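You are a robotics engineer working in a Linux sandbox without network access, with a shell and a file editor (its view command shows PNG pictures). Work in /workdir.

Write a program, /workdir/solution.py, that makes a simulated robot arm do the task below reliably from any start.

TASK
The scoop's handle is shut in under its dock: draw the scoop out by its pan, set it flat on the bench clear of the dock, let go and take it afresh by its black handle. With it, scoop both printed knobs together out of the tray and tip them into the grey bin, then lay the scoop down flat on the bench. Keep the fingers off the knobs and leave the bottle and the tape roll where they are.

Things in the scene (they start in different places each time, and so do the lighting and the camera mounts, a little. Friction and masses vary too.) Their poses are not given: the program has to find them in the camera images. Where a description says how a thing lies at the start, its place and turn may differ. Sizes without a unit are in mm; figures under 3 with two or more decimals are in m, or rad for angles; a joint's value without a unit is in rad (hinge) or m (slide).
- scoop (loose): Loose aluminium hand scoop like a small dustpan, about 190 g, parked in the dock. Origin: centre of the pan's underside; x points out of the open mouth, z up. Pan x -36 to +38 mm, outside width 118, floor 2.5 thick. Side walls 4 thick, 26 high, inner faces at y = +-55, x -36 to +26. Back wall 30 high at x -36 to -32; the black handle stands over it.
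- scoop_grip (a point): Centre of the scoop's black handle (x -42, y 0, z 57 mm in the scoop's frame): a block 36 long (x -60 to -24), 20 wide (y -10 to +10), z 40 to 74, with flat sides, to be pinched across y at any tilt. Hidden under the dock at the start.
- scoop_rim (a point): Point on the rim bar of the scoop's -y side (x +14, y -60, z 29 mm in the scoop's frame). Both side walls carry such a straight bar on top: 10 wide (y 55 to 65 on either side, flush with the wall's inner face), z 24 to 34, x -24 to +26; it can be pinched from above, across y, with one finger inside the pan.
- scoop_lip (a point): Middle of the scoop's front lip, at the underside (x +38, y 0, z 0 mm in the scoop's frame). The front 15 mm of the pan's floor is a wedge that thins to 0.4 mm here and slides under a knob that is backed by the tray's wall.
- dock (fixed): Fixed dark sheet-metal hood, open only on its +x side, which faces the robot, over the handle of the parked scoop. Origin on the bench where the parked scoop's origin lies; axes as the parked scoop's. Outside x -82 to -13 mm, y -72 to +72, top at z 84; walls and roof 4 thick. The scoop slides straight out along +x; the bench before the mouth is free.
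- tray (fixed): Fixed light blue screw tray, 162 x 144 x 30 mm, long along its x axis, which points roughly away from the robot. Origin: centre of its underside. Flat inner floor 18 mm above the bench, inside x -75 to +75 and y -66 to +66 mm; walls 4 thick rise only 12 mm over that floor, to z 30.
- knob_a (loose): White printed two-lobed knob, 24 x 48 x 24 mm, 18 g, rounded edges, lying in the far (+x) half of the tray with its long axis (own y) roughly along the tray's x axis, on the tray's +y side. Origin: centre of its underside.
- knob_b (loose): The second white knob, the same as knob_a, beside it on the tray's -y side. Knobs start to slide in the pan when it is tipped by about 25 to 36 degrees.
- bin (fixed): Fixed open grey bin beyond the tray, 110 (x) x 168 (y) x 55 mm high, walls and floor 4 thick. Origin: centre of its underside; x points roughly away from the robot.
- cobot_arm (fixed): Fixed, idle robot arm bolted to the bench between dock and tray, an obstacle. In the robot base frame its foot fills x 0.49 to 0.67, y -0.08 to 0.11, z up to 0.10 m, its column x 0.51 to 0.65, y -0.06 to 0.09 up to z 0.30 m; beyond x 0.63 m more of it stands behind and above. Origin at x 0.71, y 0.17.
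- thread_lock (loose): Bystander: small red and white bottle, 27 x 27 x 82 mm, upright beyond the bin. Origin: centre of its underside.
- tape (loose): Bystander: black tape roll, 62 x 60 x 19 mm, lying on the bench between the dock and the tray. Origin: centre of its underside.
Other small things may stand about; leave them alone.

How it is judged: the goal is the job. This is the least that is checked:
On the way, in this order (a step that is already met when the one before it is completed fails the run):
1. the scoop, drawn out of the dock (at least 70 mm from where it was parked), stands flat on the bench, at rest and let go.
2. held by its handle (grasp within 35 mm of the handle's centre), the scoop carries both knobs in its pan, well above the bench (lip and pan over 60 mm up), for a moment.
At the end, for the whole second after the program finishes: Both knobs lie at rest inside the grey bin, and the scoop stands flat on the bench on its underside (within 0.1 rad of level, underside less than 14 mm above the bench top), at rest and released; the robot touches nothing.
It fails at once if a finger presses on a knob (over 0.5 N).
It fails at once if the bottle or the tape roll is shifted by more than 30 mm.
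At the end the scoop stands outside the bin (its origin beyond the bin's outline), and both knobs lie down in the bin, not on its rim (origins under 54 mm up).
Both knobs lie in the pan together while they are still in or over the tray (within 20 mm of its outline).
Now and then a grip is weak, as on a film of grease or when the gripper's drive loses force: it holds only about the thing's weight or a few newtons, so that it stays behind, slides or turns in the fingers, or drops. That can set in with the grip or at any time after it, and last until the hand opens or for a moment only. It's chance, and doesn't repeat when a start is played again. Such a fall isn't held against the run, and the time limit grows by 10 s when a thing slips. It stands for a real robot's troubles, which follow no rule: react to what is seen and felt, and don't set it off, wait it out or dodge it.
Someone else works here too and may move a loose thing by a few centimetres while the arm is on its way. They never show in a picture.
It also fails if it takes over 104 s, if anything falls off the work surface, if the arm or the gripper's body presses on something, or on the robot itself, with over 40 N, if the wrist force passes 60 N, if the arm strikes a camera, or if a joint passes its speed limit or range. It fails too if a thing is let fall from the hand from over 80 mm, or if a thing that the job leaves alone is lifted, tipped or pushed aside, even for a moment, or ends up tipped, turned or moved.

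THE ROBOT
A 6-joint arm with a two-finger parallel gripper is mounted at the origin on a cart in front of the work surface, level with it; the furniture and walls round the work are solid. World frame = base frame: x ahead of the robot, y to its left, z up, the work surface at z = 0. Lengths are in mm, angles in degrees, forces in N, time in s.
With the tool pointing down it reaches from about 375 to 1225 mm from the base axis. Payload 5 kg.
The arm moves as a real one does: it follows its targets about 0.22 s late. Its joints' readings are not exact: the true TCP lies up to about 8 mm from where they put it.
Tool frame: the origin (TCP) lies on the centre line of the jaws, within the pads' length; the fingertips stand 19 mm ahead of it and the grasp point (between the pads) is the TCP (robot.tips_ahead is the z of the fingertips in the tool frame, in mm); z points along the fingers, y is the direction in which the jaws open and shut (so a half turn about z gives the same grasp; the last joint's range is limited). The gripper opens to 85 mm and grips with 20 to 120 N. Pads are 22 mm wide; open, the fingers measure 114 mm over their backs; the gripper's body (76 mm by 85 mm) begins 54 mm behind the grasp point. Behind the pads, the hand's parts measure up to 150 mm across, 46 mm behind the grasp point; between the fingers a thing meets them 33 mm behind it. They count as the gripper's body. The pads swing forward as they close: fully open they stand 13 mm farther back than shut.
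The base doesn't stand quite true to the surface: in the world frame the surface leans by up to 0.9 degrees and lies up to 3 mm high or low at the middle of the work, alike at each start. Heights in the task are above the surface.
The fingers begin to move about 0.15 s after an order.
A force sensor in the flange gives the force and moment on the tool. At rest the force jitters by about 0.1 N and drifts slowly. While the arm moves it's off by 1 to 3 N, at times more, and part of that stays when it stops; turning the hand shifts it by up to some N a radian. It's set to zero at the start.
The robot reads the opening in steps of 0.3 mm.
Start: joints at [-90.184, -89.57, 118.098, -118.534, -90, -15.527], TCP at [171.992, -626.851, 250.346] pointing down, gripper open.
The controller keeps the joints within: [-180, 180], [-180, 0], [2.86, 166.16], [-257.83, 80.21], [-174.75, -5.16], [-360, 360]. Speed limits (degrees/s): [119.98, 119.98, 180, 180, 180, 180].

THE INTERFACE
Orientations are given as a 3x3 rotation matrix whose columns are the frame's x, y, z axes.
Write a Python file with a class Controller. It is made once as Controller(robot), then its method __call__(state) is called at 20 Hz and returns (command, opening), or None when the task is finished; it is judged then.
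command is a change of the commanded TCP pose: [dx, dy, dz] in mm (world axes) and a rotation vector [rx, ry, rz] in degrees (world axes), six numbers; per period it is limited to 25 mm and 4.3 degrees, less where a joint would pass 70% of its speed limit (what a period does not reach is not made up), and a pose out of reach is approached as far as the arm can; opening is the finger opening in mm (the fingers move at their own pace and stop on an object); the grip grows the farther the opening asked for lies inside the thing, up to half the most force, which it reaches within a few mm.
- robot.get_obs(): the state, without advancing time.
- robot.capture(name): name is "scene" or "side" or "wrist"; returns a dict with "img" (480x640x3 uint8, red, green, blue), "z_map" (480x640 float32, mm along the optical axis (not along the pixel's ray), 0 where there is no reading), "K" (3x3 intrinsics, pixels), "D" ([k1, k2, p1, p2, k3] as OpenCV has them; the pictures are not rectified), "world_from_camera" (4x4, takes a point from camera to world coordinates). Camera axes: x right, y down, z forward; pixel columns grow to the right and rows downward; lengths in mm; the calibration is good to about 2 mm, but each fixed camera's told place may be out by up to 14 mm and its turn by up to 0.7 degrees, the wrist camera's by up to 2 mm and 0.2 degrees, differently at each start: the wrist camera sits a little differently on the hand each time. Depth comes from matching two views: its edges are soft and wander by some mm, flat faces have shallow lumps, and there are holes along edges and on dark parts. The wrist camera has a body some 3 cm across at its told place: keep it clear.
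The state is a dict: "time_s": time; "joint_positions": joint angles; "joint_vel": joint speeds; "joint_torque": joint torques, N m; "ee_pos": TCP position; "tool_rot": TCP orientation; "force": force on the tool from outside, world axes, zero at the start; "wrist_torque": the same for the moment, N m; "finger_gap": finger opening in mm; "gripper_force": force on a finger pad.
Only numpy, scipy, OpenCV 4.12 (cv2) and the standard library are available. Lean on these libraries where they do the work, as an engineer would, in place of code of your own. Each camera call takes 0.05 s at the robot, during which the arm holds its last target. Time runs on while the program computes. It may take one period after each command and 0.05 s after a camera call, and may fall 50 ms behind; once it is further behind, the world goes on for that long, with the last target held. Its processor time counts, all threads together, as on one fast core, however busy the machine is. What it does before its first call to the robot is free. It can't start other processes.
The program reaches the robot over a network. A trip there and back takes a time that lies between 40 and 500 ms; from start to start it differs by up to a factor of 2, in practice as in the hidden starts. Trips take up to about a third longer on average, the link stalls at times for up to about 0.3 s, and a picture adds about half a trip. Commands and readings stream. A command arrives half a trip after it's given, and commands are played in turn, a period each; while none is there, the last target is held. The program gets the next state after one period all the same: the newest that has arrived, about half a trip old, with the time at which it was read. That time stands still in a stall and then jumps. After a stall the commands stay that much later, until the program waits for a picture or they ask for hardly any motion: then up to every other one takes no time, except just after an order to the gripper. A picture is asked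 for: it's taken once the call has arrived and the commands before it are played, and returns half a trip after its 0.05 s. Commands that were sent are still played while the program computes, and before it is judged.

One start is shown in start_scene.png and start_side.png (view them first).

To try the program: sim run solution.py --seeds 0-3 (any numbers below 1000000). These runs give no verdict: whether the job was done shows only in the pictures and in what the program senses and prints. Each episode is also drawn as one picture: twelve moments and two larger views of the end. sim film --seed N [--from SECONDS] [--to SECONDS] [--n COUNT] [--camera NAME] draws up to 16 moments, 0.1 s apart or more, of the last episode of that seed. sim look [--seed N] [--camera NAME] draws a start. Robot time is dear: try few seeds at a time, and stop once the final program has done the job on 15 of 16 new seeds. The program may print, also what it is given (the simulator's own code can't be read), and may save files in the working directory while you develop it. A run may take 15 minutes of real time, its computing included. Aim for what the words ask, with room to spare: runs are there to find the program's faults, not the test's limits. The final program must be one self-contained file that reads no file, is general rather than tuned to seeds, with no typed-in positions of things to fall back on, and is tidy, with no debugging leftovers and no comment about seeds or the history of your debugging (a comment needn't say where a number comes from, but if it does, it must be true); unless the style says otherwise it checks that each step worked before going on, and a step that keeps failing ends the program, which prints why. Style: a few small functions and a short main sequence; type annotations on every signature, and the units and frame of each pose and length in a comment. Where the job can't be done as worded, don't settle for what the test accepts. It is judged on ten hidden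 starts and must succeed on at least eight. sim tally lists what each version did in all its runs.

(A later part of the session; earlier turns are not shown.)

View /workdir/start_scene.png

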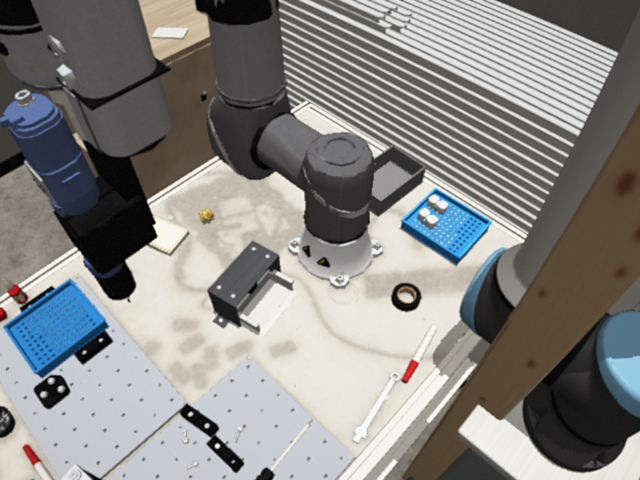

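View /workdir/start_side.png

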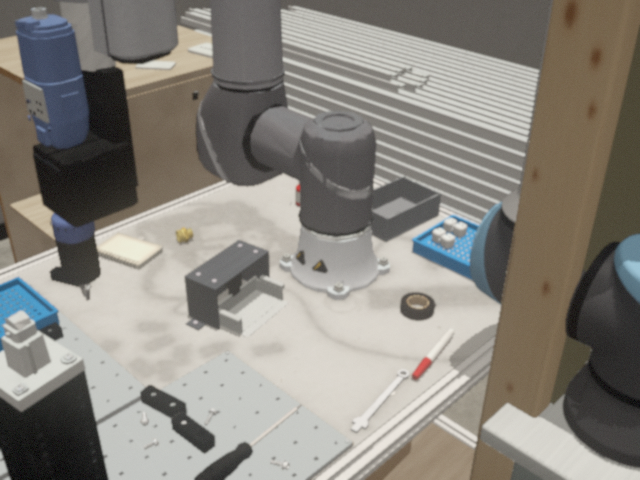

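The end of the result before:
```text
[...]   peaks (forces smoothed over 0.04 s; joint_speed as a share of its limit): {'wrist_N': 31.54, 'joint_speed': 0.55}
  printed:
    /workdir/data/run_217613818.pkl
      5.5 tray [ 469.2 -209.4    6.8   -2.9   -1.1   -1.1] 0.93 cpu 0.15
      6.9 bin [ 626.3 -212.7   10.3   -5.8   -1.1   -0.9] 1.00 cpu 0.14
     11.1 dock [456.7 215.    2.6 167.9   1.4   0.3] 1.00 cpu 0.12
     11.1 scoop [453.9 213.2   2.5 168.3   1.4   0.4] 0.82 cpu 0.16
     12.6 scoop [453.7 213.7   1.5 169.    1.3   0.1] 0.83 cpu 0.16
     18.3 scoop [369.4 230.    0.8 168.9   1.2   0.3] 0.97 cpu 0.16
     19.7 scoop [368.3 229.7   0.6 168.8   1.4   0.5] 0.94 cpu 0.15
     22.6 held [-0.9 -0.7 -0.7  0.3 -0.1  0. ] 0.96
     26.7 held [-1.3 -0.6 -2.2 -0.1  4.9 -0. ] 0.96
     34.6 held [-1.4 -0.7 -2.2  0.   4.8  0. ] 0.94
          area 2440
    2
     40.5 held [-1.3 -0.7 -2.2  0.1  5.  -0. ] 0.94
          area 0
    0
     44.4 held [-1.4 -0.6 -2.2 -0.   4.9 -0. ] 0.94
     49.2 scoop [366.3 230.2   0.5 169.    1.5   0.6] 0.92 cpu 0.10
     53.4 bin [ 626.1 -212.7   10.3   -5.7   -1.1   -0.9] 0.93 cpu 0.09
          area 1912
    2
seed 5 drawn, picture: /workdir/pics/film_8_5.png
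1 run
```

View /workdir/pics/film_8_5.png

```bash
cd /workdir/dev; cat > tr.py <<'E'
import pickle,sys,glob,os,numpy as np,cv2
np.set_printoptions(precision=1,suppress=True,linewidth=200)
f=sys.argv[1]; f=max(glob.glob('/workdir/data/run_*'),key=os.path.getmtime) if f=='-' else '/workdir/data/run_%s.pkl'%f
L=pickle.load(open(f,'rb'))
if len(sys.argv)>2:
  a,b,k=map(float,sys.argv[2:5])
  for s,T,n in L['st'][::int(k)]:
    if a<=s['time_s']<=b: print('%.2f'%s['time_s'],s['ee_pos'],'cmd',T[:3,3],'F',s['force'],'M',(s['wrist_torque']*100).round(),'g %.1f %.0f'%(s['finger_gap'],s['gripper_force']),n)
else:
  ims=[]
  for t,n,p in L['pics'][2:]:
    im=cv2.resize(p['img'][...,::-1],(400,300),interpolation=cv2.INTER_AREA);cv2.putText(im,'%.1f'%t,(5,20),0,.7,(0,0,255),2);ims.append(im)
  while len(ims)%5: ims.append(ims[0]*0)
  cv2.imwrite('/workdir/pics/w.png',np.vstack([np.hstack(ims[i:i+5]) for i in range(0,len(ims),5)]))
E
python3 tr.py - 12.5 47.5 3; python3 tr.py -
```

View /workdir/pics/w.png

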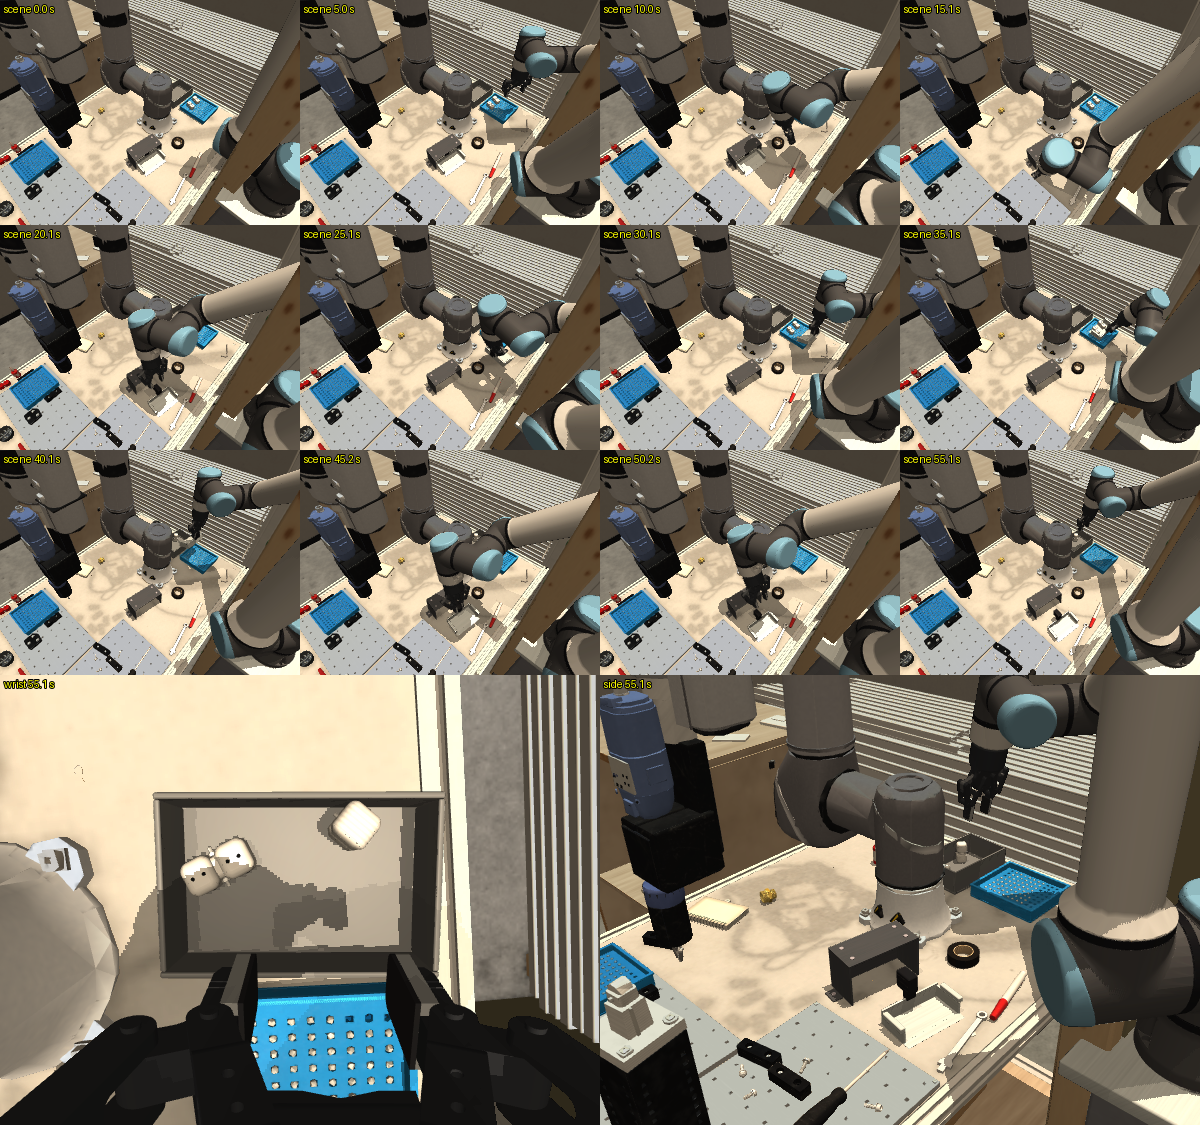

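```text
12.58 [433.7 274.7  92.2] cmd [431.9 279.6  84.6] F [ 1.8 -2.6  0.3] M [ 4. 55. -0.] g 48.1 0 draw_out/approach/look/wait
13.04 [431.9 279.5  84.7] cmd [432.9 279.3  80.9] F [ 1.9 -2.7  0.8] M [ 0. 52. -2.] g 48.1 0 draw_out/move
13.20 [431.9 279.5  84.5] cmd [435.6 278.6  71.7] F [ 2.1 -2.7  0.5] M [ 0. 52. -2.] g 48.1 0 draw_out/move
13.33 [432.3 279.5  83.2] cmd [439.6 277.6  58.9] F [ 2.3 -2.5  1. ] M [ 1. 51. -2.] g 48.1 0 draw_out/move
13.50 [434.1 279.   77. ] cmd [444.  276.7  46.2] F [ 1.6 -2.6  1.2] M [ 0. 54. -3.] g 48.1 0 draw_out/move
13.63 [436.8 278.4  68.4] cmd [447.3 276.1  36.5] F [ 1.4 -2.7  0.6] M [-2. 53. -3.] g 48.1 0 draw_out/move
13.79 [440.6 277.5  56.7] cmd [448.7 275.8  32.3] F [ 1.5 -2.8  0.7] M [ 1. 54. -2.] g 48.1 0 draw_out/move
13.94 [444.3 276.7  45.5] cmd [448.8 275.8  32. ] F [ 1.9 -2.8  0.6] M [-2. 53. -3.] g 48.1 0 draw_out/grasp/wait
14.09 [447.  276.1  37.3] cmd [448.8 275.8  32. ] F [ 1.4 -2.8  0.6] M [ 0. 53. -3.] g 48.1 0 draw_out/grasp/wait
14.25 [448.3 275.9  33.4] cmd [448.8 275.8  32. ] F [ 2.3 -2.7  0.4] M [ 0. 52. -2.] g 44.3 0 draw_out/grasp/wait
14.39 [448.7 275.8  32.4] cmd [448.8 275.8  32. ] F [ 1.9 -2.8  0.3] M [ 0. 53. -3.] g 23.4 0 draw_out/grasp/wait
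14.53 [449.  275.8  32.3] cmd [448.8 275.8  32. ] F [-0.2 -2.7  6.8] M [-33.  48. -12.] g 8.7 60 draw_out/grasp/wait
14.69 [449.1 275.8  32.3] cmd [448.5 275.9  32.3] F [ 0.  -3.   7.5] M [-43.  47. -16.] g 8.7 60 draw_out/move
14.84 [449.1 275.8  32.3] cmd [444.1 276.7  32.8] F [-0.4 -2.9  8.2] M [-45.  49. -18.] g 8.7 60 draw_out/move
14.99 [449.  275.9  32.3] cmd [434.6 278.5  33.2] F [ 1.9 -2.7  4.3] M [-30.  25.  -8.] g 8.7 60 draw_out/move
15.15 [447.1 276.2  32.5] cmd [422.9 280.8  33. ] F [ 2.7 -2.6  0.7] M [-17.  39.   4.] g 8.7 59 draw_out/move
15.26 [443.4 276.9  32.8] cmd [411.1 283.1  32.7] F [ 2.3 -2.6 -0.1] M [-6. 45.  4.] g 8.7 59 draw_out/move
15.44 [432.5 279.   33. ] cmd [399.3 285.4  32.4] F [ 2.  -2.5 -0.9] M [ 5. 62.  1.] g 8.7 58 draw_out/move
15.58 [425.3 280.4  32.9] cmd [387.6 287.7  32.2] F [ 2.5 -2.6 -1. ] M [ 4. 55.  3.] g 8.7 58 draw_out/move
15.74 [415.9 282.2  32.8] cmd [375.8 290.   31.9] F [ 2.4 -2.7 -1.1] M [ 2. 57.  0.] g 8.7 58 draw_out/move
15.89 [405.  284.4  32.5] cmd [367.  291.7  31.7] F [ 2.  -3.3 -0.6] M [ 1. 58.  0.] g 8.7 58 draw_out/move
16.05 [392.8 286.7  32.3] cmd [363.2 292.4  31.6] F [ 2.3 -2.9 -0.7] M [-1. 56.  1.] g 8.7 58 draw_out/move
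16.19 [381.8 288.9  32. ] cmd [363.  292.4  31.2] F [ 2.4 -2.8 -0.8] M [-0. 56.  2.] g 8.7 59 draw_out/move
16.33 [372.4 290.7  31.8] cmd [363.  292.4  30.6] F [ 2.2 -3.2 -0.2] M [-3. 58.  1.] g 8.7 59 draw_out/move
16.49 [366.  291.9  31.6] cmd [363.1 292.4  30.1] F [ 2.3 -2.7  0. ] M [-5. 57.  1.] g 8.7 59 draw_out/release/wait
16.65 [363.8 292.3  31.2] cmd [363.1 292.4  30.1] F [ 2.4 -2.2  0.8] M [-10.  46.   5.] g 8.7 59 draw_out/release/wait
16.80 [363.5 292.4  30.8] cmd [363.1 292.4  30.1] F [ 0.6 -4.   9.7] M [-68.  17. -15.] g 8.7 60 draw_out/release/wait
16.95 [363.1 292.4  30.3] cmd [363.1 292.4  30.1] F [ 1.9 -2.8  0.8] M [-1. 52. -2.] g 20.9 0 draw_out/release/wait
17.10 [363.1 292.4  30.2] cmd [362.5 292.5  31.8] F [ 1.9 -2.9  0.9] M [-2. 52. -3.] g 43.0 0 draw_out/move
17.23 [363.1 292.4  30.1] cmd [357.3 293.6  46.9] F [ 1.9 -2.8  0.9] M [-1. 51. -2.] g 48.1 0 draw_out/move
17.40 [363.  292.4  30.2] cmd [352.2 289.4  74.9] F [ 1.8 -2.8  0.8] M [-1. 52. -2.] g 48.1 0 draw_out/move
17.54 [361.8 292.6  33.6] cmd [355.2 273.8 103.8] F [ 2.2 -2.8 -0.3] M [ 1. 54. -2.] g 48.1 0 draw_out/move
17.70 [357.6 292.8  48.5] cmd [365.5 250.  128.7] F [ 1.4 -2.6 -1.3] M [ 6. 58. -1.] g 48.1 0 draw_out/move
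17.84 [354.8 288.2  71.3] cmd [372.4 234.3 144.7] F [ 0.9 -2.4 -1.1] M [13. 64.  1.] g 48.1 0 draw_out/move
18.00 [358.5 273.2  99.4] cmd [374.6 229.3 149.8] F [ 1.8 -2.2  0.2] M [ 6. 48. -1.] g 48.1 0 draw_out/move
18.14 [365.9 254.7 122.2] cmd [374.6 229.3 149.8] F [ 2.7 -3.2  1.4] M [-9. 25. -1.] g 48.1 0 draw_out/look/wait
18.30 [371.9 238.7 139.9] cmd [374.6 229.3 149.8] F [ 2.3 -3.   0.3] M [-13.  12.   3.] g 48.1 0 draw_out/look/wait
18.76 [374.6 229.4 149.6] cmd [380.4 228.2 145.2] F [ 2.8 -3.   0.2] M [-7. 14.  4.] g 48.1 0 take_handle/approach/travel/move
18.92 [374.6 229.3 149.7] cmd [394.8 225.4 133.9] F [ 2.8 -2.8  0.3] M [-8. 14.  4.] g 48.1 0 take_handle/approach/travel/move
19.07 [376.2 229.  148.2] cmd [412.3 222.1 120.1] F [ 1.8 -2.3  0.3] M [-6. 22.  4.] g 48.1 0 take_handle/approach/travel/move
19.23 [383.9 227.7 142.1] cmd [421.2 220.5 113.1] F [ 2.3 -2.9  0.7] M [-10.   9.   5.] g 48.1 0 take_handle/approach/travel/move
19.38 [398.4 225.1 131. ] cmd [422.4 220.2 112.2] F [ 4.5 -2.7  0. ] M [-18. -37.  10.] g 48.1 0 take_handle/approach/look/wait
19.52 [411.5 222.6 121. ] cmd [422.4 220.2 112.2] F [ 5.4 -3.2 -1.4] M [-26. -73.  13.] g 48.1 0 take_handle/approach/look/wait
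19.67 [419.2 220.9 114.9] cmd [422.2 220.3 111.5] F [ 5.3 -2.7 -1.4] M [-27. -85.  16.] g 48.1 0 take_handle/move
20.12 [422.3 220.2 112.2] cmd [420.4 220.5 106.1] F [ 4.4 -3.3 -0.7] M [-26. -80.  16.] g 48.1 0 take_handle/move
20.26 [422.3 220.2 112.1] cmd [417.2 220.9  95. ] F [ 4.4 -3.4 -0.5] M [-26. -81.  16.] g 48.1 0 take_handle/move
20.42 [421.7 220.3 110. ] cmd [413.9 221.4  82. ] F [ 4.8 -3.6 -0.6] M [-26. -81.  17.] g 48.1 0 take_handle/move
20.57 [419.8 220.6 103.5] cmd [410.9 221.9  69.3] F [ 5.3 -3.1  0.6] M [-25. -84.  18.] g 48.1 0 take_handle/move
20.70 [417.2 220.9  94.1] cmd [408.9 222.2  61.1] F [ 5.3 -4.3 -0.9] M [-29. -82.  18.] g 48.1 0 take_handle/move
20.88 [413.6 221.5  79.7] cmd [408.3 222.3  58.6] F [ 5.3 -4.  -0.6] M [-28. -82.  17.] g 48.1 0 take_handle/move
21.01 [411.1 221.8  69.8] cmd [408.3 222.3  58.6] F [ 5.3 -3.6 -0.5] M [-27. -84.  18.] g 48.1 0 take_handle/grasp/wait
21.18 [409.1 222.1  62. ] cmd [408.3 222.3  58.6] F [ 5.4 -3.5  0.1] M [-26. -83.  18.] g 48.1 0 take_handle/grasp/wait
21.32 [408.5 222.2  59.6] cmd [408.3 222.3  58.6] F [ 5.6 -3.1 -0.8] M [-25. -85.  18.] g 38.5 0 take_handle/grasp/wait
21.48 [408.6 222.3  59. ] cmd [408.3 222.3  58.6] F [ 4.3 -3.8  6.4] M [-40.  -2.  21.] g 19.3 59 take_handle/grasp/wait
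21.61 [408.7 222.3  59. ] cmd [408.3 222.3  58.6] F [ 2.8 -4.6 12. ] M [-59.  77.  28.] g 19.3 59 take_handle/grasp/wait
21.77 [408.7 222.3  58.9] cmd [408.3 222.3  61.1] F [ 2.4 -4.8 13.4] M [-64.  99.  30.] g 19.3 59 take_handle/move
21.92 [408.7 222.3  59. ] cmd [408.3 222.3  67.1] F [ 2.4 -4.7 12.9] M [-61.  98.  29.] g 19.3 59 take_handle/move
22.07 [408.2 222.3  59.5] cmd [408.3 222.3  72.3] F [ 5.4 -3.3 -2.9] M [ -29. -103.   18.] g 19.3 59 take_handle/move
22.22 [408.1 222.2  62.6] cmd [408.3 222.3  73.6] F [ 5.4 -3.1 -3.3] M [ -25. -103.   17.] g 19.3 59 take_handle/move
22.35 [408.2 222.3  67. ] cmd [408.3 222.3  73.6] F [ 5.1 -3.1 -2.8] M [ -29. -102.   18.] g 19.3 59 take_handle/check_grip/look/wait
22.52 [408.2 222.3  71.6] cmd [408.3 222.3  73.6] F [ 4.6 -3.6 -3.2] M [-26. -99.  17.] g 19.3 59 take_handle/check_grip/look/wait
22.97 [408.2 222.3  73.5] cmd [408.3 222.3  84.3] F [ 4.8 -3.1 -3.4] M [ -25. -102.   17.] g 19.3 59 sweep_tray/travel/move
23.14 [408.1 222.2  73.6] cmd [408.2 221.9 110.5] F [ 4.7 -3.3 -4.1] M [ -27. -103.   17.] g 19.3 59 sweep_tray/travel/move
23.29 [408.1 222.2  77.1] cmd [406.  213.7 135.7] F [ 3.8 -2.9 -4.3] M [ -26. -102.   16.] g 19.3 59 sweep_tray/travel/move
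23.43 [408.1 222.2  88.8] cmd [400.8 194.7 145. ] F [ 5.8 -3.6 -4.6] M [ -25. -106.   17.] g 19.3 59 sweep_tray/travel/move
23.58 [408.  220.  111.6] cmd [393.9 169.3 145. ] F [ 3.4 -3.4 -3.2] M [ -21. -102.   14.] g 19.3 59 sweep_tray/travel/move
23.73 [405.6 210.5 131.9] cmd [387. 144. 145.] F [ 3.6 -2.4 -3.5] M [ -11. -103.   14.] g 19.3 59 sweep_tray/travel/move
23.88 [400.5 192.1 141.3] cmd [380.3 118.9 145. ] F [ 5.  -0.5 -3.2] M [  -1. -105.   15.] g 19.3 59 sweep_tray/travel/move
24.01 [395.2 172.8 143.7] cmd [376.2  95.3 145. ] F [ 3.8 -2.2 -2.2] M [   4. -101.   14.] g 19.3 59 sweep_tray/travel/move
24.18 [387.7 145.3 144.6] cmd [375.   73.8 145. ] F [ 4.8 -1.1 -2.1] M [  21. -102.   15.] g 19.3 59 sweep_tray/travel/move
24.34 [381.  117.9 144.8] cmd [375.   53.1 145. ] F [ 3.7  0.4 -2.7] M [ 36. -91.  12.] g 19.3 59 sweep_tray/travel/move
24.49 [377.3  94.8 144.8] cmd [375.   32.3 145. ] F [ 3.5 -0.8 -4. ] M [ 48. -82.  10.] g 19.3 59 sweep_tray/travel/move
24.63 [375.9  74.3 144.7] cmd [375.   11.6 145. ] F [ 4.4  0.7 -4. ] M [ 58. -74.   8.] g 19.3 59 sweep_tray/travel/move
24.78 [375.5  53.3 144.7] cmd [375.   -9.2 145. ] F [ 3.7  1.6 -3.3] M [ 71. -59.   8.] g 19.3 59 sweep_tray/travel/move
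24.94 [375.4  31.4 144.7] cmd [375.  -29.9 145. ] F [ 3.1  1.1 -2.2] M [ 76. -46.   6.] g 19.3 59 sweep_tray/travel/move
25.08 [375.4  11.8 144.7] cmd [375.  -50.6 145. ] F [ 2.4  1.5 -3. ] M [ 81. -29.   5.] g 19.3 59 sweep_tray/travel/move
25.24 [375.3 -10.  144.6] cmd [375.  -71.4 145. ] F [ 1.   1.7 -2.7] M [ 84. -10.   6.] g 19.3 59 sweep_tray/travel/move
25.38 [375.3 -29.6 144.6] cmd [374.9 -92.2 145.2] F [ 0.1  1.1 -2.2] M [75.  4.  4.] g 19.3 58 sweep_tray/travel/move
25.52 [375.2 -49.1 144.5] cmd [ 374.7 -113.   145.8] F [ 0.3  1.6 -4. ] M [78. 19.  5.] g 19.3 64 sweep_tray/travel/move
25.68 [375.1 -70.9 144.5] cmd [ 374.2 -133.9  146.9] F [ 0.5  1.9 -2.9] M [72. 36.  6.] g 19.3 64 sweep_tray/travel/move
25.82 [375.  -89.3 144.7] cmd [ 373.8 -154.8  148.1] F [-1.4  0.8 -3.2] M [62. 47.  5.] g 19.3 64 sweep_tray/travel/move
25.98 [ 374.7 -112.4  145.4] cmd [ 373.3 -175.7  149.2] F [-1.7 -0.3 -2.9] M [48. 61.  5.] g 19.3 64 sweep_tray/travel/move
26.12 [ 374.4 -130.9  146.2] cmd [ 372.9 -192.5  150.2] F [-2.3 -0.2 -2.1] M [38. 71.  6.] g 19.3 64 sweep_tray/travel/move
26.29 [ 374.  -155.3  147.5] cmd [ 372.7 -200.4  150.6] F [-2.7 -0.8 -2.9] M [22. 80.  7.] g 19.3 64 sweep_tray/travel/move
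26.44 [ 373.5 -175.3  148.8] cmd [ 372.7 -201.   150.7] F [-2.6 -1.9 -4.9] M [ 1. 89.  7.] g 19.3 64 sweep_tray/check_grip/look/wait
26.57 [ 373.1 -188.4  149.7] cmd [ 372.7 -201.   150.7] F [-2.4 -2.2 -3.3] M [-11.  91.   7.] g 19.3 64 sweep_tray/check_grip/look/wait
27.06 [ 372.6 -200.7  150.5] cmd [ 373.3 -201.2  149.6] F [-2.7 -2.3 -3.3] M [-11.  92.   9.] g 19.3 64 sweep_tray/move
27.20 [ 372.6 -200.8  150.5] cmd [ 376.1 -201.8  145.2] F [-2.7 -2.2 -3.2] M [-10.  91.   9.] g 19.3 64 sweep_tray/move
27.36 [ 372.8 -200.9  150.1] cmd [ 381.1 -202.9  137.4] F [-3.  -1.5 -3.2] M [-9. 95. 10.] g 19.3 64 sweep_tray/move
27.49 [ 373.7 -201.1  148.4] cmd [ 386.3 -203.9  127.4] F [-3.  -2.2 -2.4] M [-9. 91. 11.] g 19.3 64 sweep_tray/move
27.66 [ 376.8 -201.9  143.3] cmd [ 386.1 -204.2  115. ] F [-3.3 -2.8 -1.6] M [-9. 73. 12.] g 19.3 64 sweep_tray/move
27.78 [ 380.7 -202.8  137.3] cmd [ 386.2 -204.3  108.9] F [-2.8 -2.7 -2.5] M [-10.  43.  11.] g 19.3 64 sweep_tray/move
27.95 [ 384.8 -203.8  125.8] cmd [ 386.2 -204.3  108.3] F [-0.7 -2.4 -1.7] M [-10.  19.  10.] g 19.3 64 sweep_tray/touch_down/wait
28.09 [ 385.7 -204.   116.2] cmd [ 386.2 -204.3  108.3] F [-1.7 -2.6 -2.1] M [-12.  18.  10.] g 19.3 64 sweep_tray/touch_down/wait
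28.26 [ 385.9 -204.1  110.2] cmd [ 386.2 -204.3  108.3] F [-1.6 -2.3 -2.5] M [-11.  18.  10.] g 19.3 64 sweep_tray/touch_down/wait
28.40 [ 386.  -204.2  108.7] cmd [ 386.2 -204.3  108.3] F [-1.4 -2.7 -2.1] M [-10.  20.  11.] g 19.3 64 sweep_tray/touch_down/wait
28.56 [ 386.1 -204.2  108.3] cmd [ 386.2 -204.3  108. ] F [-2.  -2.5 -1.5] M [-10.  20.  11.] g 19.3 64 sweep_tray/touch_down
28.71 [ 386.1 -204.2  108.2] cmd [ 386.2 -204.3  107.5] F [-1.9 -2.5 -1.5] M [-9. 21. 11.] g 19.3 64 sweep_tray/touch_down
28.86 [ 386.1 -204.2  108.1] cmd [ 386.2 -204.3  107.1] F [-1.9 -2.6 -1.6] M [-10.  20.  12.] g 19.3 64 sweep_tray/touch_down
28.99 [ 386.1 -204.2  107.8] cmd [ 386.2 -204.3  106.6] F [-2.1 -2.5 -2. ] M [-10.  21.  12.] g 19.3 64 sweep_tray/touch_down
29.15 [ 386.1 -204.2  107.3] cmd [ 386.2 -204.3  106.2] F [-2.  -2.8 -1.8] M [-10.  20.  12.] g 19.3 64 sweep_tray/touch_down
29.31 [ 386.1 -204.2  106.9] cmd [ 386.2 -204.3  105.7] F [-1.9 -2.5 -1.7] M [-9. 19. 11.] g 19.3 64 sweep_tray/touch_down
29.44 [ 386.1 -204.2  106.5] cmd [ 386.2 -204.3  105.3] F [-2.  -2.5 -1.9] M [-11.  20.  12.] g 19.3 64 sweep_tray/touch_down
29.61 [ 386.1 -204.2  106. ] cmd [ 386.2 -204.3  104.8] F [-2.2 -2.9 -1.9] M [-11.  20.  12.] g 19.3 64 sweep_tray/touch_down
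29.75 [ 386.1 -204.3  105.6] cmd [ 386.3 -204.4  104.4] F [-3.  -2.5  1.2] M [-5. 25. 14.] g 19.3 64 sweep_tray/move
29.88 [ 386.3 -204.5  105.4] cmd [ 387.6 -204.4  103.8] F [-3.8 -1.8  5.5] M [11. 29. 17.] g 19.3 65 sweep_tray/move
30.06 [ 386.5 -204.7  105.2] cmd [ 390.3 -204.6  102.6] F [-4.5 -1.4 10.9] M [31. 34. 19.] g 19.3 66 sweep_tray/move
30.21 [ 387.1 -204.9  104.9] cmd [ 393.4 -204.8  101. ] F [-4.8 -2.2 11.5] M [ 4. 42. 14.] g 19.3 66 sweep_tray/move
30.36 [ 388.7 -205.1  104.2] cmd [ 396.6 -205.    99.4] F [-5.2 -2.  11.7] M [ 1. 37. 11.] g 19.3 66 sweep_tray/move
30.51 [ 391.3 -205.2  102.9] cmd [ 399.8 -205.2   97.8] F [-5.7 -2.1 11.7] M [ 1. 35. 13.] g 19.3 66 sweep_tray/move
30.63 [ 393.7 -205.4  101.7] cmd [ 403.  -205.4   96.1] F [-5.7 -1.9 12.1] M [ 1. 32. 14.] g 19.3 66 sweep_tray/move
30.81 [ 397.4 -205.6   99.8] cmd [ 406.4 -205.6   94.3] F [-5.2 -2.3 12. ] M [ 1. 25. 14.] g 19.3 66 sweep_tray/move
30.96 [ 400.6 -205.8   98.1] cmd [ 409.7 -205.9   92.5] F [-5.7 -2.1 10.7] M [ 2. 18. 12.] g 19.3 66 sweep_tray/move
31.09 [ 403.5 -206.    96.6] cmd [ 413.9 -206.1   91.4] F [-6.1 -2.3 10.5] M [ 2. 18. 14.] g 19.3 66 sweep_tray/move
31.24 [ 406.8 -206.2   94.8] cmd [ 418.9 -206.4   91.3] F [-5.7 -3.3 10.4] M [ 3. 13. 14.] g 19.3 66 sweep_tray/move
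31.41 [ 410.6 -206.4   92.9] cmd [ 423.9 -206.6   91.2] F [-5.5 -2.1  8.6] M [ 4. 11. 13.] g 19.3 66 sweep_tray/move
31.55 [ 414.7 -206.6   92.2] cmd [ 428.9 -206.9   91. ] F [-6.1 -3.1  8.5] M [ 4. 16. 15.] g 19.3 66 sweep_tray/move
31.68 [ 419.  -206.8   91.9] cmd [ 434.  -207.1   90.9] F [-5.3 -2.5  7.2] M [ 6. 18. 13.] g 19.3 66 sweep_tray/move
31.86 [ 424.8 -207.1   91.6] cmd [ 439.  -207.4   90.7] F [-5.5 -2.4  7.9] M [ 8. 27. 13.] g 19.3 66 sweep_tray/move
31.98 [ 428.9 -207.3   91.5] cmd [ 444.  -207.7   90.6] F [-5.1 -2.6  7. ] M [ 4. 20. 12.] g 19.3 65 sweep_tray/move
32.16 [ 434.8 -207.6   91.3] cmd [ 449.  -207.9   90.5] F [-5.2 -2.8  6.8] M [ 5. 23. 14.] g 19.3 65 sweep_tray/move
32.30 [ 439.5 -207.8   91.2] cmd [ 454.1 -208.2   90.3] F [-5.2 -2.2  6.9] M [ 6. 23. 14.] g 19.3 65 sweep_tray/move
32.44 [ 444.3 -208.    91.1] cmd [ 459.1 -208.5   90.2] F [-5.2 -1.9  6.9] M [ 7. 22. 14.] g 19.3 65 sweep_tray/move
32.59 [ 449.3 -208.3   90.9] cmd [ 463.5 -208.7   90.1] F [-5.1 -2.6  6.8] M [ 5. 23. 13.] g 19.3 65 sweep_tray/move
32.76 [ 454.9 -208.6   90.8] cmd [ 465.9 -208.8   90. ] F [-5.2 -2.9  5.7] M [ 4. 26. 15.] g 19.3 65 sweep_tray/move
32.91 [ 459.8 -208.8   90.6] cmd [ 465.9 -208.8   90. ] F [-4.7 -2.4  6.1] M [ 8. 22. 12.] g 19.3 65 sweep_tray/move
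33.04 [ 463.3 -209.    90.6] cmd [ 463.5 -208.7   90. ] F [-4.8 -2.8  6.4] M [ 6. 17. 12.] g 19.3 65 sweep_tray/move
33.19 [ 465.5 -209.1   90.5] cmd [ 458.2 -208.4   90.8] F [-4.5 -2.8  6. ] M [ 5. 16. 12.] g 19.3 65 sweep_tray/move
33.35 [ 465.2 -209.    90.3] cmd [ 451.5 -208.    92.9] F [-2.9 -2.5 -2.3] M [-10.  67.   8.] g 19.3 64 sweep_tray/move
33.50 [ 462.3 -208.6   90.1] cmd [ 443.5 -207.6   94.2] F [-2.9 -2.5 -3.8] M [-12. 105.   9.] g 19.3 64 sweep_tray/move
33.65 [ 457.1 -208.4   90.9] cmd [ 436.  -207.1   97.1] F [-2.5 -3.5 -4. ] M [-15. 122.   7.] g 19.3 64 sweep_tray/move
33.80 [ 450.4 -208.    92.5] cmd [ 427.3 -206.6   98.8] F [-3.8 -4.  -4. ] M [-14. 141.   7.] g 19.3 64 sweep_tray/move
33.94 [ 443.2 -207.5   94.1] cmd [ 418.6 -206.2  100.2] F [-3.8 -3.  -4.1] M [-11. 161.   8.] g 19.3 64 sweep_tray/move
34.11 [ 434.5 -207.    96.8] cmd [ 413.  -205.9  101.2] F [-3.3 -2.6 -4.5] M [-13. 161.   6.] g 19.3 64 sweep_tray/move
34.24 [ 428.  -206.7   98.4] cmd [ 411.1 -205.8  101.5] F [-3.3 -2.1 -4.5] M [-11. 164.   7.] g 19.3 64 sweep_tray/move
34.41 [ 420.5 -206.2   99.7] cmd [ 411.1 -205.8  101.5] F [-3.9 -2.9 -5.2] M [-14. 166.   6.] g 19.3 64 knobs_in_pan/check_grip/look/wait
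34.52 [ 416.  -205.9  100.5] cmd [ 411.1 -205.8  101.5] F [-3.8 -2.5 -4.5] M [-13. 168.   7.] g 19.3 64 knobs_in_pan/check_grip/look/wait
35.02 [ 411.1 -205.6  101.3] cmd [ 413.4 -205.5  107.9] F [-3.5 -2.4 -4.5] M [-11. 165.   7.] g 19.3 64 tip_into/move
35.14 [ 411.  -205.6  101.3] cmd [ 419.7 -204.7  123.4] F [-3.6 -2.7 -4.6] M [-11. 166.   7.] g 19.3 64 tip_into/move
35.31 [ 411.8 -205.4  103.5] cmd [ 433.8 -203.9  137.6] F [-3.5 -2.5 -5.1] M [-12. 173.   7.] g 19.3 64 tip_into/move
35.47 [ 415.5 -205.1  112.8] cmd [ 454.8 -202.8  142.4] F [-4.  -2.2 -4.9] M [-12. 179.   9.] g 19.3 64 tip_into/move
35.62 [ 424.4 -204.7  126.5] cmd [ 478.8 -201.8  143. ] F [-5.2 -2.7 -4.3] M [-14. 173.   8.] g 19.3 64 tip_into/move
35.76 [ 438.7 -203.9  136.5] cmd [ 502.9 -200.9  143.5] F [-5.2 -2.5 -4.7] M [-13. 174.  10.] g 19.3 64 tip_into/move
35.88 [ 455.6 -203.2  140.7] cmd [ 520.6 -200.2  143.9] F [-4.8 -2.5 -4.2] M [ -9. 170.  10.] g 19.3 64 tip_into/move
36.06 [ 482.3 -202.2  142.9] cmd [ 528.  -199.9  144.1] F [-3.4 -1.8 -5.1] M [ -7. 165.   9.] g 19.3 64 tip_into/move
36.18 [ 500.7 -201.4  143.5] cmd [ 528.9 -200.   144.6] F [-3.9 -2.2 -4.1] M [ -5. 160.  11.] g 19.3 64 tip_into/move
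36.37 [ 519.3 -200.4  143.8] cmd [ 532.4 -200.3  146.4] F [-3.5 -2.8 -4.5] M [ -3. 158.  11.] g 19.3 64 tip_into/move
36.51 [ 525.5 -199.9  143.9] cmd [ 538.9 -200.9  149. ] F [-3.9 -2.5 -4.5] M [ -6. 163.   8.] g 19.3 64 tip_into/move
36.67 [ 529.1 -200.   144.5] cmd [ 546.6 -201.7  151.2] F [-4.3 -2.5 -4.6] M [ -3. 162.  10.] g 19.3 64 tip_into/move
36.82 [ 534.  -200.7  145.9] cmd [ 554.8 -202.5  153. ] F [-4.2 -3.  -4.2] M [ -6. 140.  11.] g 19.3 64 tip_into/move
36.96 [ 540.3 -201.5  147.8] cmd [ 563.6 -203.3  154.2] F [-3.3 -2.3 -3.8] M [ -9. 104.  10.] g 19.3 64 tip_into/move
37.11 [ 547.9 -202.3  149.9] cmd [ 573.1 -204.3  154.2] F [-3.1 -2.6 -3.6] M [-8. 71. 12.] g 19.3 64 tip_into/move
37.19 [ 552.4 -202.7  151. ] cmd [ 583.1 -205.3  152.9] F [-2.8 -2.7 -1.9] M [-11.  50.  12.] g 19.3 64 tip_into/move
37.19 [ 552.4 -202.7  151. ] cmd [ 592.9 -206.4  150.5] F [-2.8 -2.7 -1.9] M [-11.  50.  12.] g 19.3 64 tip_into/move
37.55 [ 570.6 -204.3  153.6] cmd [ 598.9 -207.   148.5] F [-0.4 -3.3 -2. ] M [-18. -40.  13.] g 19.3 65 tip_into/move
37.68 [ 574.2 -204.4  153.5] cmd [ 600.4 -207.2  148. ] F [-1.8 -2.2 -1.2] M [-11. -34.  10.] g 19.3 65 tip_into/wait
37.87 [ 584.1 -205.6  152. ] cmd [ 600.4 -207.2  148. ] F [-0.4 -2.6 -1.4] M [-15. -75.  14.] g 19.3 65 tip_into/wait
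38.00 [ 591.7 -206.4  150.2] cmd [ 600.4 -207.2  148. ] F [ 0.8 -2.  -1.3] M [ -17. -106.   11.] g 19.3 65 tip_into/wait
38.13 [ 596.9 -206.9  148.7] cmd [ 600.4 -207.2  148. ] F [ 0.9 -3.  -1.3] M [ -18. -123.   12.] g 19.3 65 tip_into/wait
38.31 [ 599.6 -207.1  148. ] cmd [ 599.9 -207.1  150.5] F [ 0.8 -2.9 -2.1] M [ -20. -127.   12.] g 19.3 65 tip_into/move
38.44 [ 600.1 -207.1  147.9] cmd [ 598.9 -206.9  156.9] F [ 0.9 -2.9 -1.6] M [ -19. -128.   11.] g 19.3 65 tip_into/move
38.62 [ 600.1 -207.1  148.5] cmd [ 597.5 -206.6  165.7] F [ 0.9 -3.1 -2. ] M [ -21. -129.   13.] g 19.3 65 tip_into/move
38.76 [ 599.6 -207.   151.4] cmd [ 596.1 -206.3  174.5] F [ 0.8 -3.2 -1.9] M [ -20. -131.   11.] g 19.3 65 tip_into/move
38.92 [ 598.6 -206.8  158.1] cmd [ 595.1 -206.1  180.6] F [ 0.8 -2.9 -2.1] M [ -18. -130.    9.] g 19.3 65 tip_into/move
39.06 [ 597.4 -206.5  165.8] cmd [ 594.8 -206.   182.9] F [ 1.4 -2.8 -1.9] M [ -18. -130.    8.] g 19.3 65 tip_into/move
39.22 [ 596.1 -206.3  174.1] cmd [ 588.  -205.3  183.7] F [ 0.8 -2.8 -1.5] M [ -20. -127.   10.] g 19.3 65 tip_into/move
39.37 [ 595.3 -206.1  179.6] cmd [ 571.4 -203.6  184.8] F [ 1.4 -2.5 -1.3] M [ -17. -127.   10.] g 19.3 65 tip_into/move
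39.50 [ 593.5 -205.9  181.8] cmd [ 548.3 -201.4  183.8] F [ 2.1 -2.8 -2.1] M [ -21. -138.    9.] g 19.3 65 tip_into/move
39.66 [ 585.4 -205.2  183.3] cmd [ 516.9 -200.   178.5] F [ 2.8 -2.2 -2.6] M [ -22. -130.   10.] g 19.3 65 tip_into/move
39.81 [ 569.1 -203.9  183.9] cmd [ 475.1 -201.   169.7] F [ 0.3 -2.3 -1.9] M [-16. -89.   8.] g 19.3 65 tip_into/move
39.97 [ 544.2 -202.5  182. ] cmd [ 436.8 -202.4  160.3] F [ 0.1 -2.5 -0.3] M [-15. -42.  10.] g 19.3 65 tip_into/move
40.11 [ 513.3 -202.4  177.2] cmd [ 419.3 -203.2  155.5] F [ 1.  -2.6 -1.6] M [-10.   1.   8.] g 19.3 65 tip_into/move
40.26 [ 473.1 -203.5  169.3] cmd [ 417.9 -203.2  155.1] F [-2.5 -2.7 -2.9] M [-14.  74.   8.] g 19.3 65 knobs_in_pan/check_grip/look/wait
40.41 [ 440.2 -203.6  161.3] cmd [ 417.9 -203.2  155.1] F [-5.2 -3.8 -3.5] M [-15. 121.   8.] g 19.3 65 knobs_in_pan/check_grip/look/wait
40.88 [ 418.1 -203.1  155. ] cmd [ 416.6 -200.3  154.8] F [-3.1 -2.8 -2.9] M [-10. 120.   9.] g 19.3 65 set_down/travel/move
41.03 [ 417.8 -203.1  155. ] cmd [ 411.6 -188.2  153.7] F [-3.2 -2.9 -2.9] M [-12. 119.   9.] g 19.3 65 set_down/travel/move
41.18 [ 417.4 -202.1  154.9] cmd [ 403.3 -168.1  151.7] F [-2.8 -3.1 -3.1] M [-19. 114.   6.] g 19.3 65 set_down/travel/move
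41.34 [ 414.6 -195.5  154.2] cmd [ 394.5 -146.9  149.6] F [-3.5 -3.7 -2.6] M [-17. 114.   6.] g 19.3 65 set_down/travel/move
41.48 [ 409.4 -182.4  152.8] cmd [ 385.7 -125.7  147.5] F [-2.  -2.8 -3.6] M [ -9. 108.   5.] g 19.3 65 set_down/travel/move
41.62 [ 402.6 -165.6  151.1] cmd [ 378.6 -104.7  145.9] F [-3.4 -2.3 -2.8] M [ 14. 101.   7.] g 19.3 65 set_down/travel/move
41.77 [ 393.7 -143.8  148.8] cmd [375.3 -83.8 145.1] F [-2.8 -1.  -3.2] M [30. 91.  7.] g 19.3 65 set_down/travel/move
41.92 [ 385.7 -123.5  146.8] cmd [375.  -63.1 145. ] F [-1.4 -0.6 -2.3] M [42. 74.  4.] g 19.3 65 set_down/travel/move
42.08 [ 379.6 -102.9  145.4] cmd [375.  -42.3 145. ] F [-2.2 -0.8 -2.4] M [49. 62.  3.] g 19.3 65 set_down/travel/move
42.24 [376.2 -80.  144.6] cmd [375.  -21.6 145. ] F [-1.5  0.1 -4.1] M [61. 44.  1.] g 19.3 65 set_down/travel/move
42.39 [375.4 -59.4 144.5] cmd [375.   -0.9 145. ] F [ 0.4  0.6 -4.2] M [67. 29.  2.] g 19.3 65 set_down/travel/move
42.52 [375.2 -41.2 144.5] cmd [375.   19.8 145. ] F [-0.8  0.5 -3.1] M [73. 15.  1.] g 19.3 65 set_down/travel/move
42.67 [375.2 -21.2 144.6] cmd [375.   40.5 145. ] F [ 1.2  1.7 -3.3] M [78. -2.  4.] g 19.3 65 set_down/travel/move
42.83 [375.3  -0.9 144.6] cmd [375.   61.2 145. ] F [ 0.6  0.3 -3.3] M [ 77. -18.   3.] g 19.3 65 set_down/travel/move
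42.99 [375.3  22.  144.7] cmd [375.1  82.  145. ] F [ 2.5  1.6 -2.8] M [ 74. -35.   4.] g 19.3 65 set_down/travel/move
43.14 [375.4  42.6 144.7] cmd [377.3 104.3 144.2] F [ 1.8  0.9 -2.5] M [ 69. -51.   5.] g 19.3 65 set_down/travel/move
43.28 [375.4  62.2 144.7] cmd [382.4 128.7 142.3] F [ 3.2  0.1 -3.4] M [ 61. -65.   7.] g 19.3 65 set_down/travel/move
43.43 [376.   83.4 144.5] cmd [388.9 154.2 140. ] F [ 3.4 -0.3 -3. ] M [ 51. -74.   9.] g 19.3 65 set_down/travel/move
43.58 [378.5 104.7 143.6] cmd [395.5 179.7 137.6] F [ 3.9 -1.1 -2.9] M [ 37. -84.   9.] g 19.3 65 set_down/travel/move
43.73 [383.6 130.2 141.8] cmd [401.8 204.1 135.3] F [ 4.9 -1.3 -3.2] M [ 23. -93.  10.] g 19.3 65 set_down/travel/move
43.89 [390.1 156.7 139.5] cmd [405.6 219.1 133.9] F [ 5.2 -0.9 -2.7] M [  10. -100.   11.] g 19.3 65 set_down/travel/move
44.02 [395.4 177.8 137.6] cmd [406.7 223.2 133.6] F [ 5.  -2.4 -3.2] M [  -1. -103.   13.] g 19.3 65 set_down/travel/move
44.18 [401.6 202.4 135.3] cmd [406.7 223.2 133.6] F [ 4.8 -2.8 -2. ] M [ -10. -105.   13.] g 19.3 65 set_down/check_grip/look/wait
44.33 [404.8 215.5 134.2] cmd [406.7 223.2 133.6] F [ 5.  -3.7 -2.1] M [ -17. -104.   14.] g 19.3 65 set_down/check_grip/look/wait
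44.84 [406.5 223.1 133.4] cmd [406.7 223.2 129.1] F [ 5.  -3.7 -2.9] M [ -30. -101.   17.] g 19.3 65 set_down/move
44.98 [406.6 223.2 133.4] cmd [406.7 222.9 117.9] F [ 4.6 -3.6 -3.1] M [ -29. -100.   17.] g 19.3 65 set_down/move
45.14 [406.6 223.2 131.6] cmd [406.8 222.6 102.3] F [ 4.7 -3.2 -1.8] M [ -29. -100.   17.] g 19.3 65 set_down/move
45.29 [406.7 223.1 125.1] cmd [406.8 222.4  86.7] F [ 5.3 -3.3 -2.6] M [ -28. -103.   18.] g 19.3 64 set_down/move
45.44 [406.8 222.9 113.2] cmd [406.9 222.1  72.7] F [ 5.5 -3.3 -3.4] M [ -29. -104.   16.] g 19.3 64 set_down/move
45.58 [406.9 222.6  99.6] cmd [406.9 222.   65.1] F [ 5.5 -2.9 -2.9] M [ -29. -114.   19.] g 19.3 64 set_down/move
45.74 [406.9 222.3  84.3] cmd [406.9 221.9  63.8] F [ 5.6 -4.4 -2.8] M [ -34. -122.   19.] g 19.3 64 set_down/touch_down/wait
45.88 [406.8 222.1  73.2] cmd [406.9 221.9  63.8] F [ 5.9 -3.4 -2.8] M [ -31. -124.   19.] g 19.3 65 set_down/touch_down/wait
46.03 [406.8 222.   66.7] cmd [406.9 221.9  63.8] F [ 4.9 -3.5 -3.3] M [ -36. -125.   19.] g 19.3 65 set_down/touch_down/wait
46.18 [406.8 221.9  64.5] cmd [406.9 221.9  63.8] F [ 5.5 -3.1 -2.8] M [ -33. -127.   20.] g 19.3 65 set_down/touch_down/wait
46.34 [406.8 221.9  63.9] cmd [406.9 221.9  63.7] F [ 5.3 -3.6 -2.9] M [ -34. -126.   20.] g 19.3 65 set_down/touch_down
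46.49 [406.8 221.9  63.8] cmd [406.9 221.9  63.2] F [ 5.  -3.6 -3. ] M [ -35. -126.   20.] g 19.3 65 set_down/touch_down
46.63 [406.8 221.9  63.8] cmd [406.9 221.9  62.8] F [ 5.3 -3.6 -3. ] M [ -34. -126.   20.] g 19.3 65 set_down/touch_down
46.78 [406.8 221.9  63.5] cmd [406.9 221.9  62.3] F [ 5.4 -3.5 -2.8] M [ -35. -126.   20.] g 19.3 65 set_down/touch_down
46.94 [406.8 221.9  63.1] cmd [406.9 221.9  61.9] F [ 5.5 -3.2 -2.8] M [ -33. -127.   21.] g 19.3 65 set_down/touch_down
47.08 [406.8 221.9  62.7] cmd [406.9 221.9  61.4] F [ 5.2 -3.5 -3. ] M [ -34. -127.   20.] g 19.3 65 set_down/touch_down
47.23 [406.8 221.9  62.3] cmd [406.9 221.9  61. ] F [ 5.3 -3.3 -3. ] M [ -32. -126.   19.] g 19.3 65 set_down/touch_down
47.38 [406.8 221.9  61.8] cmd [406.9 221.9  60.5] F [ 5.3 -3.1 -3.4] M [ -31. -127.   20.] g 19.3 65 set_down/touch_down
```

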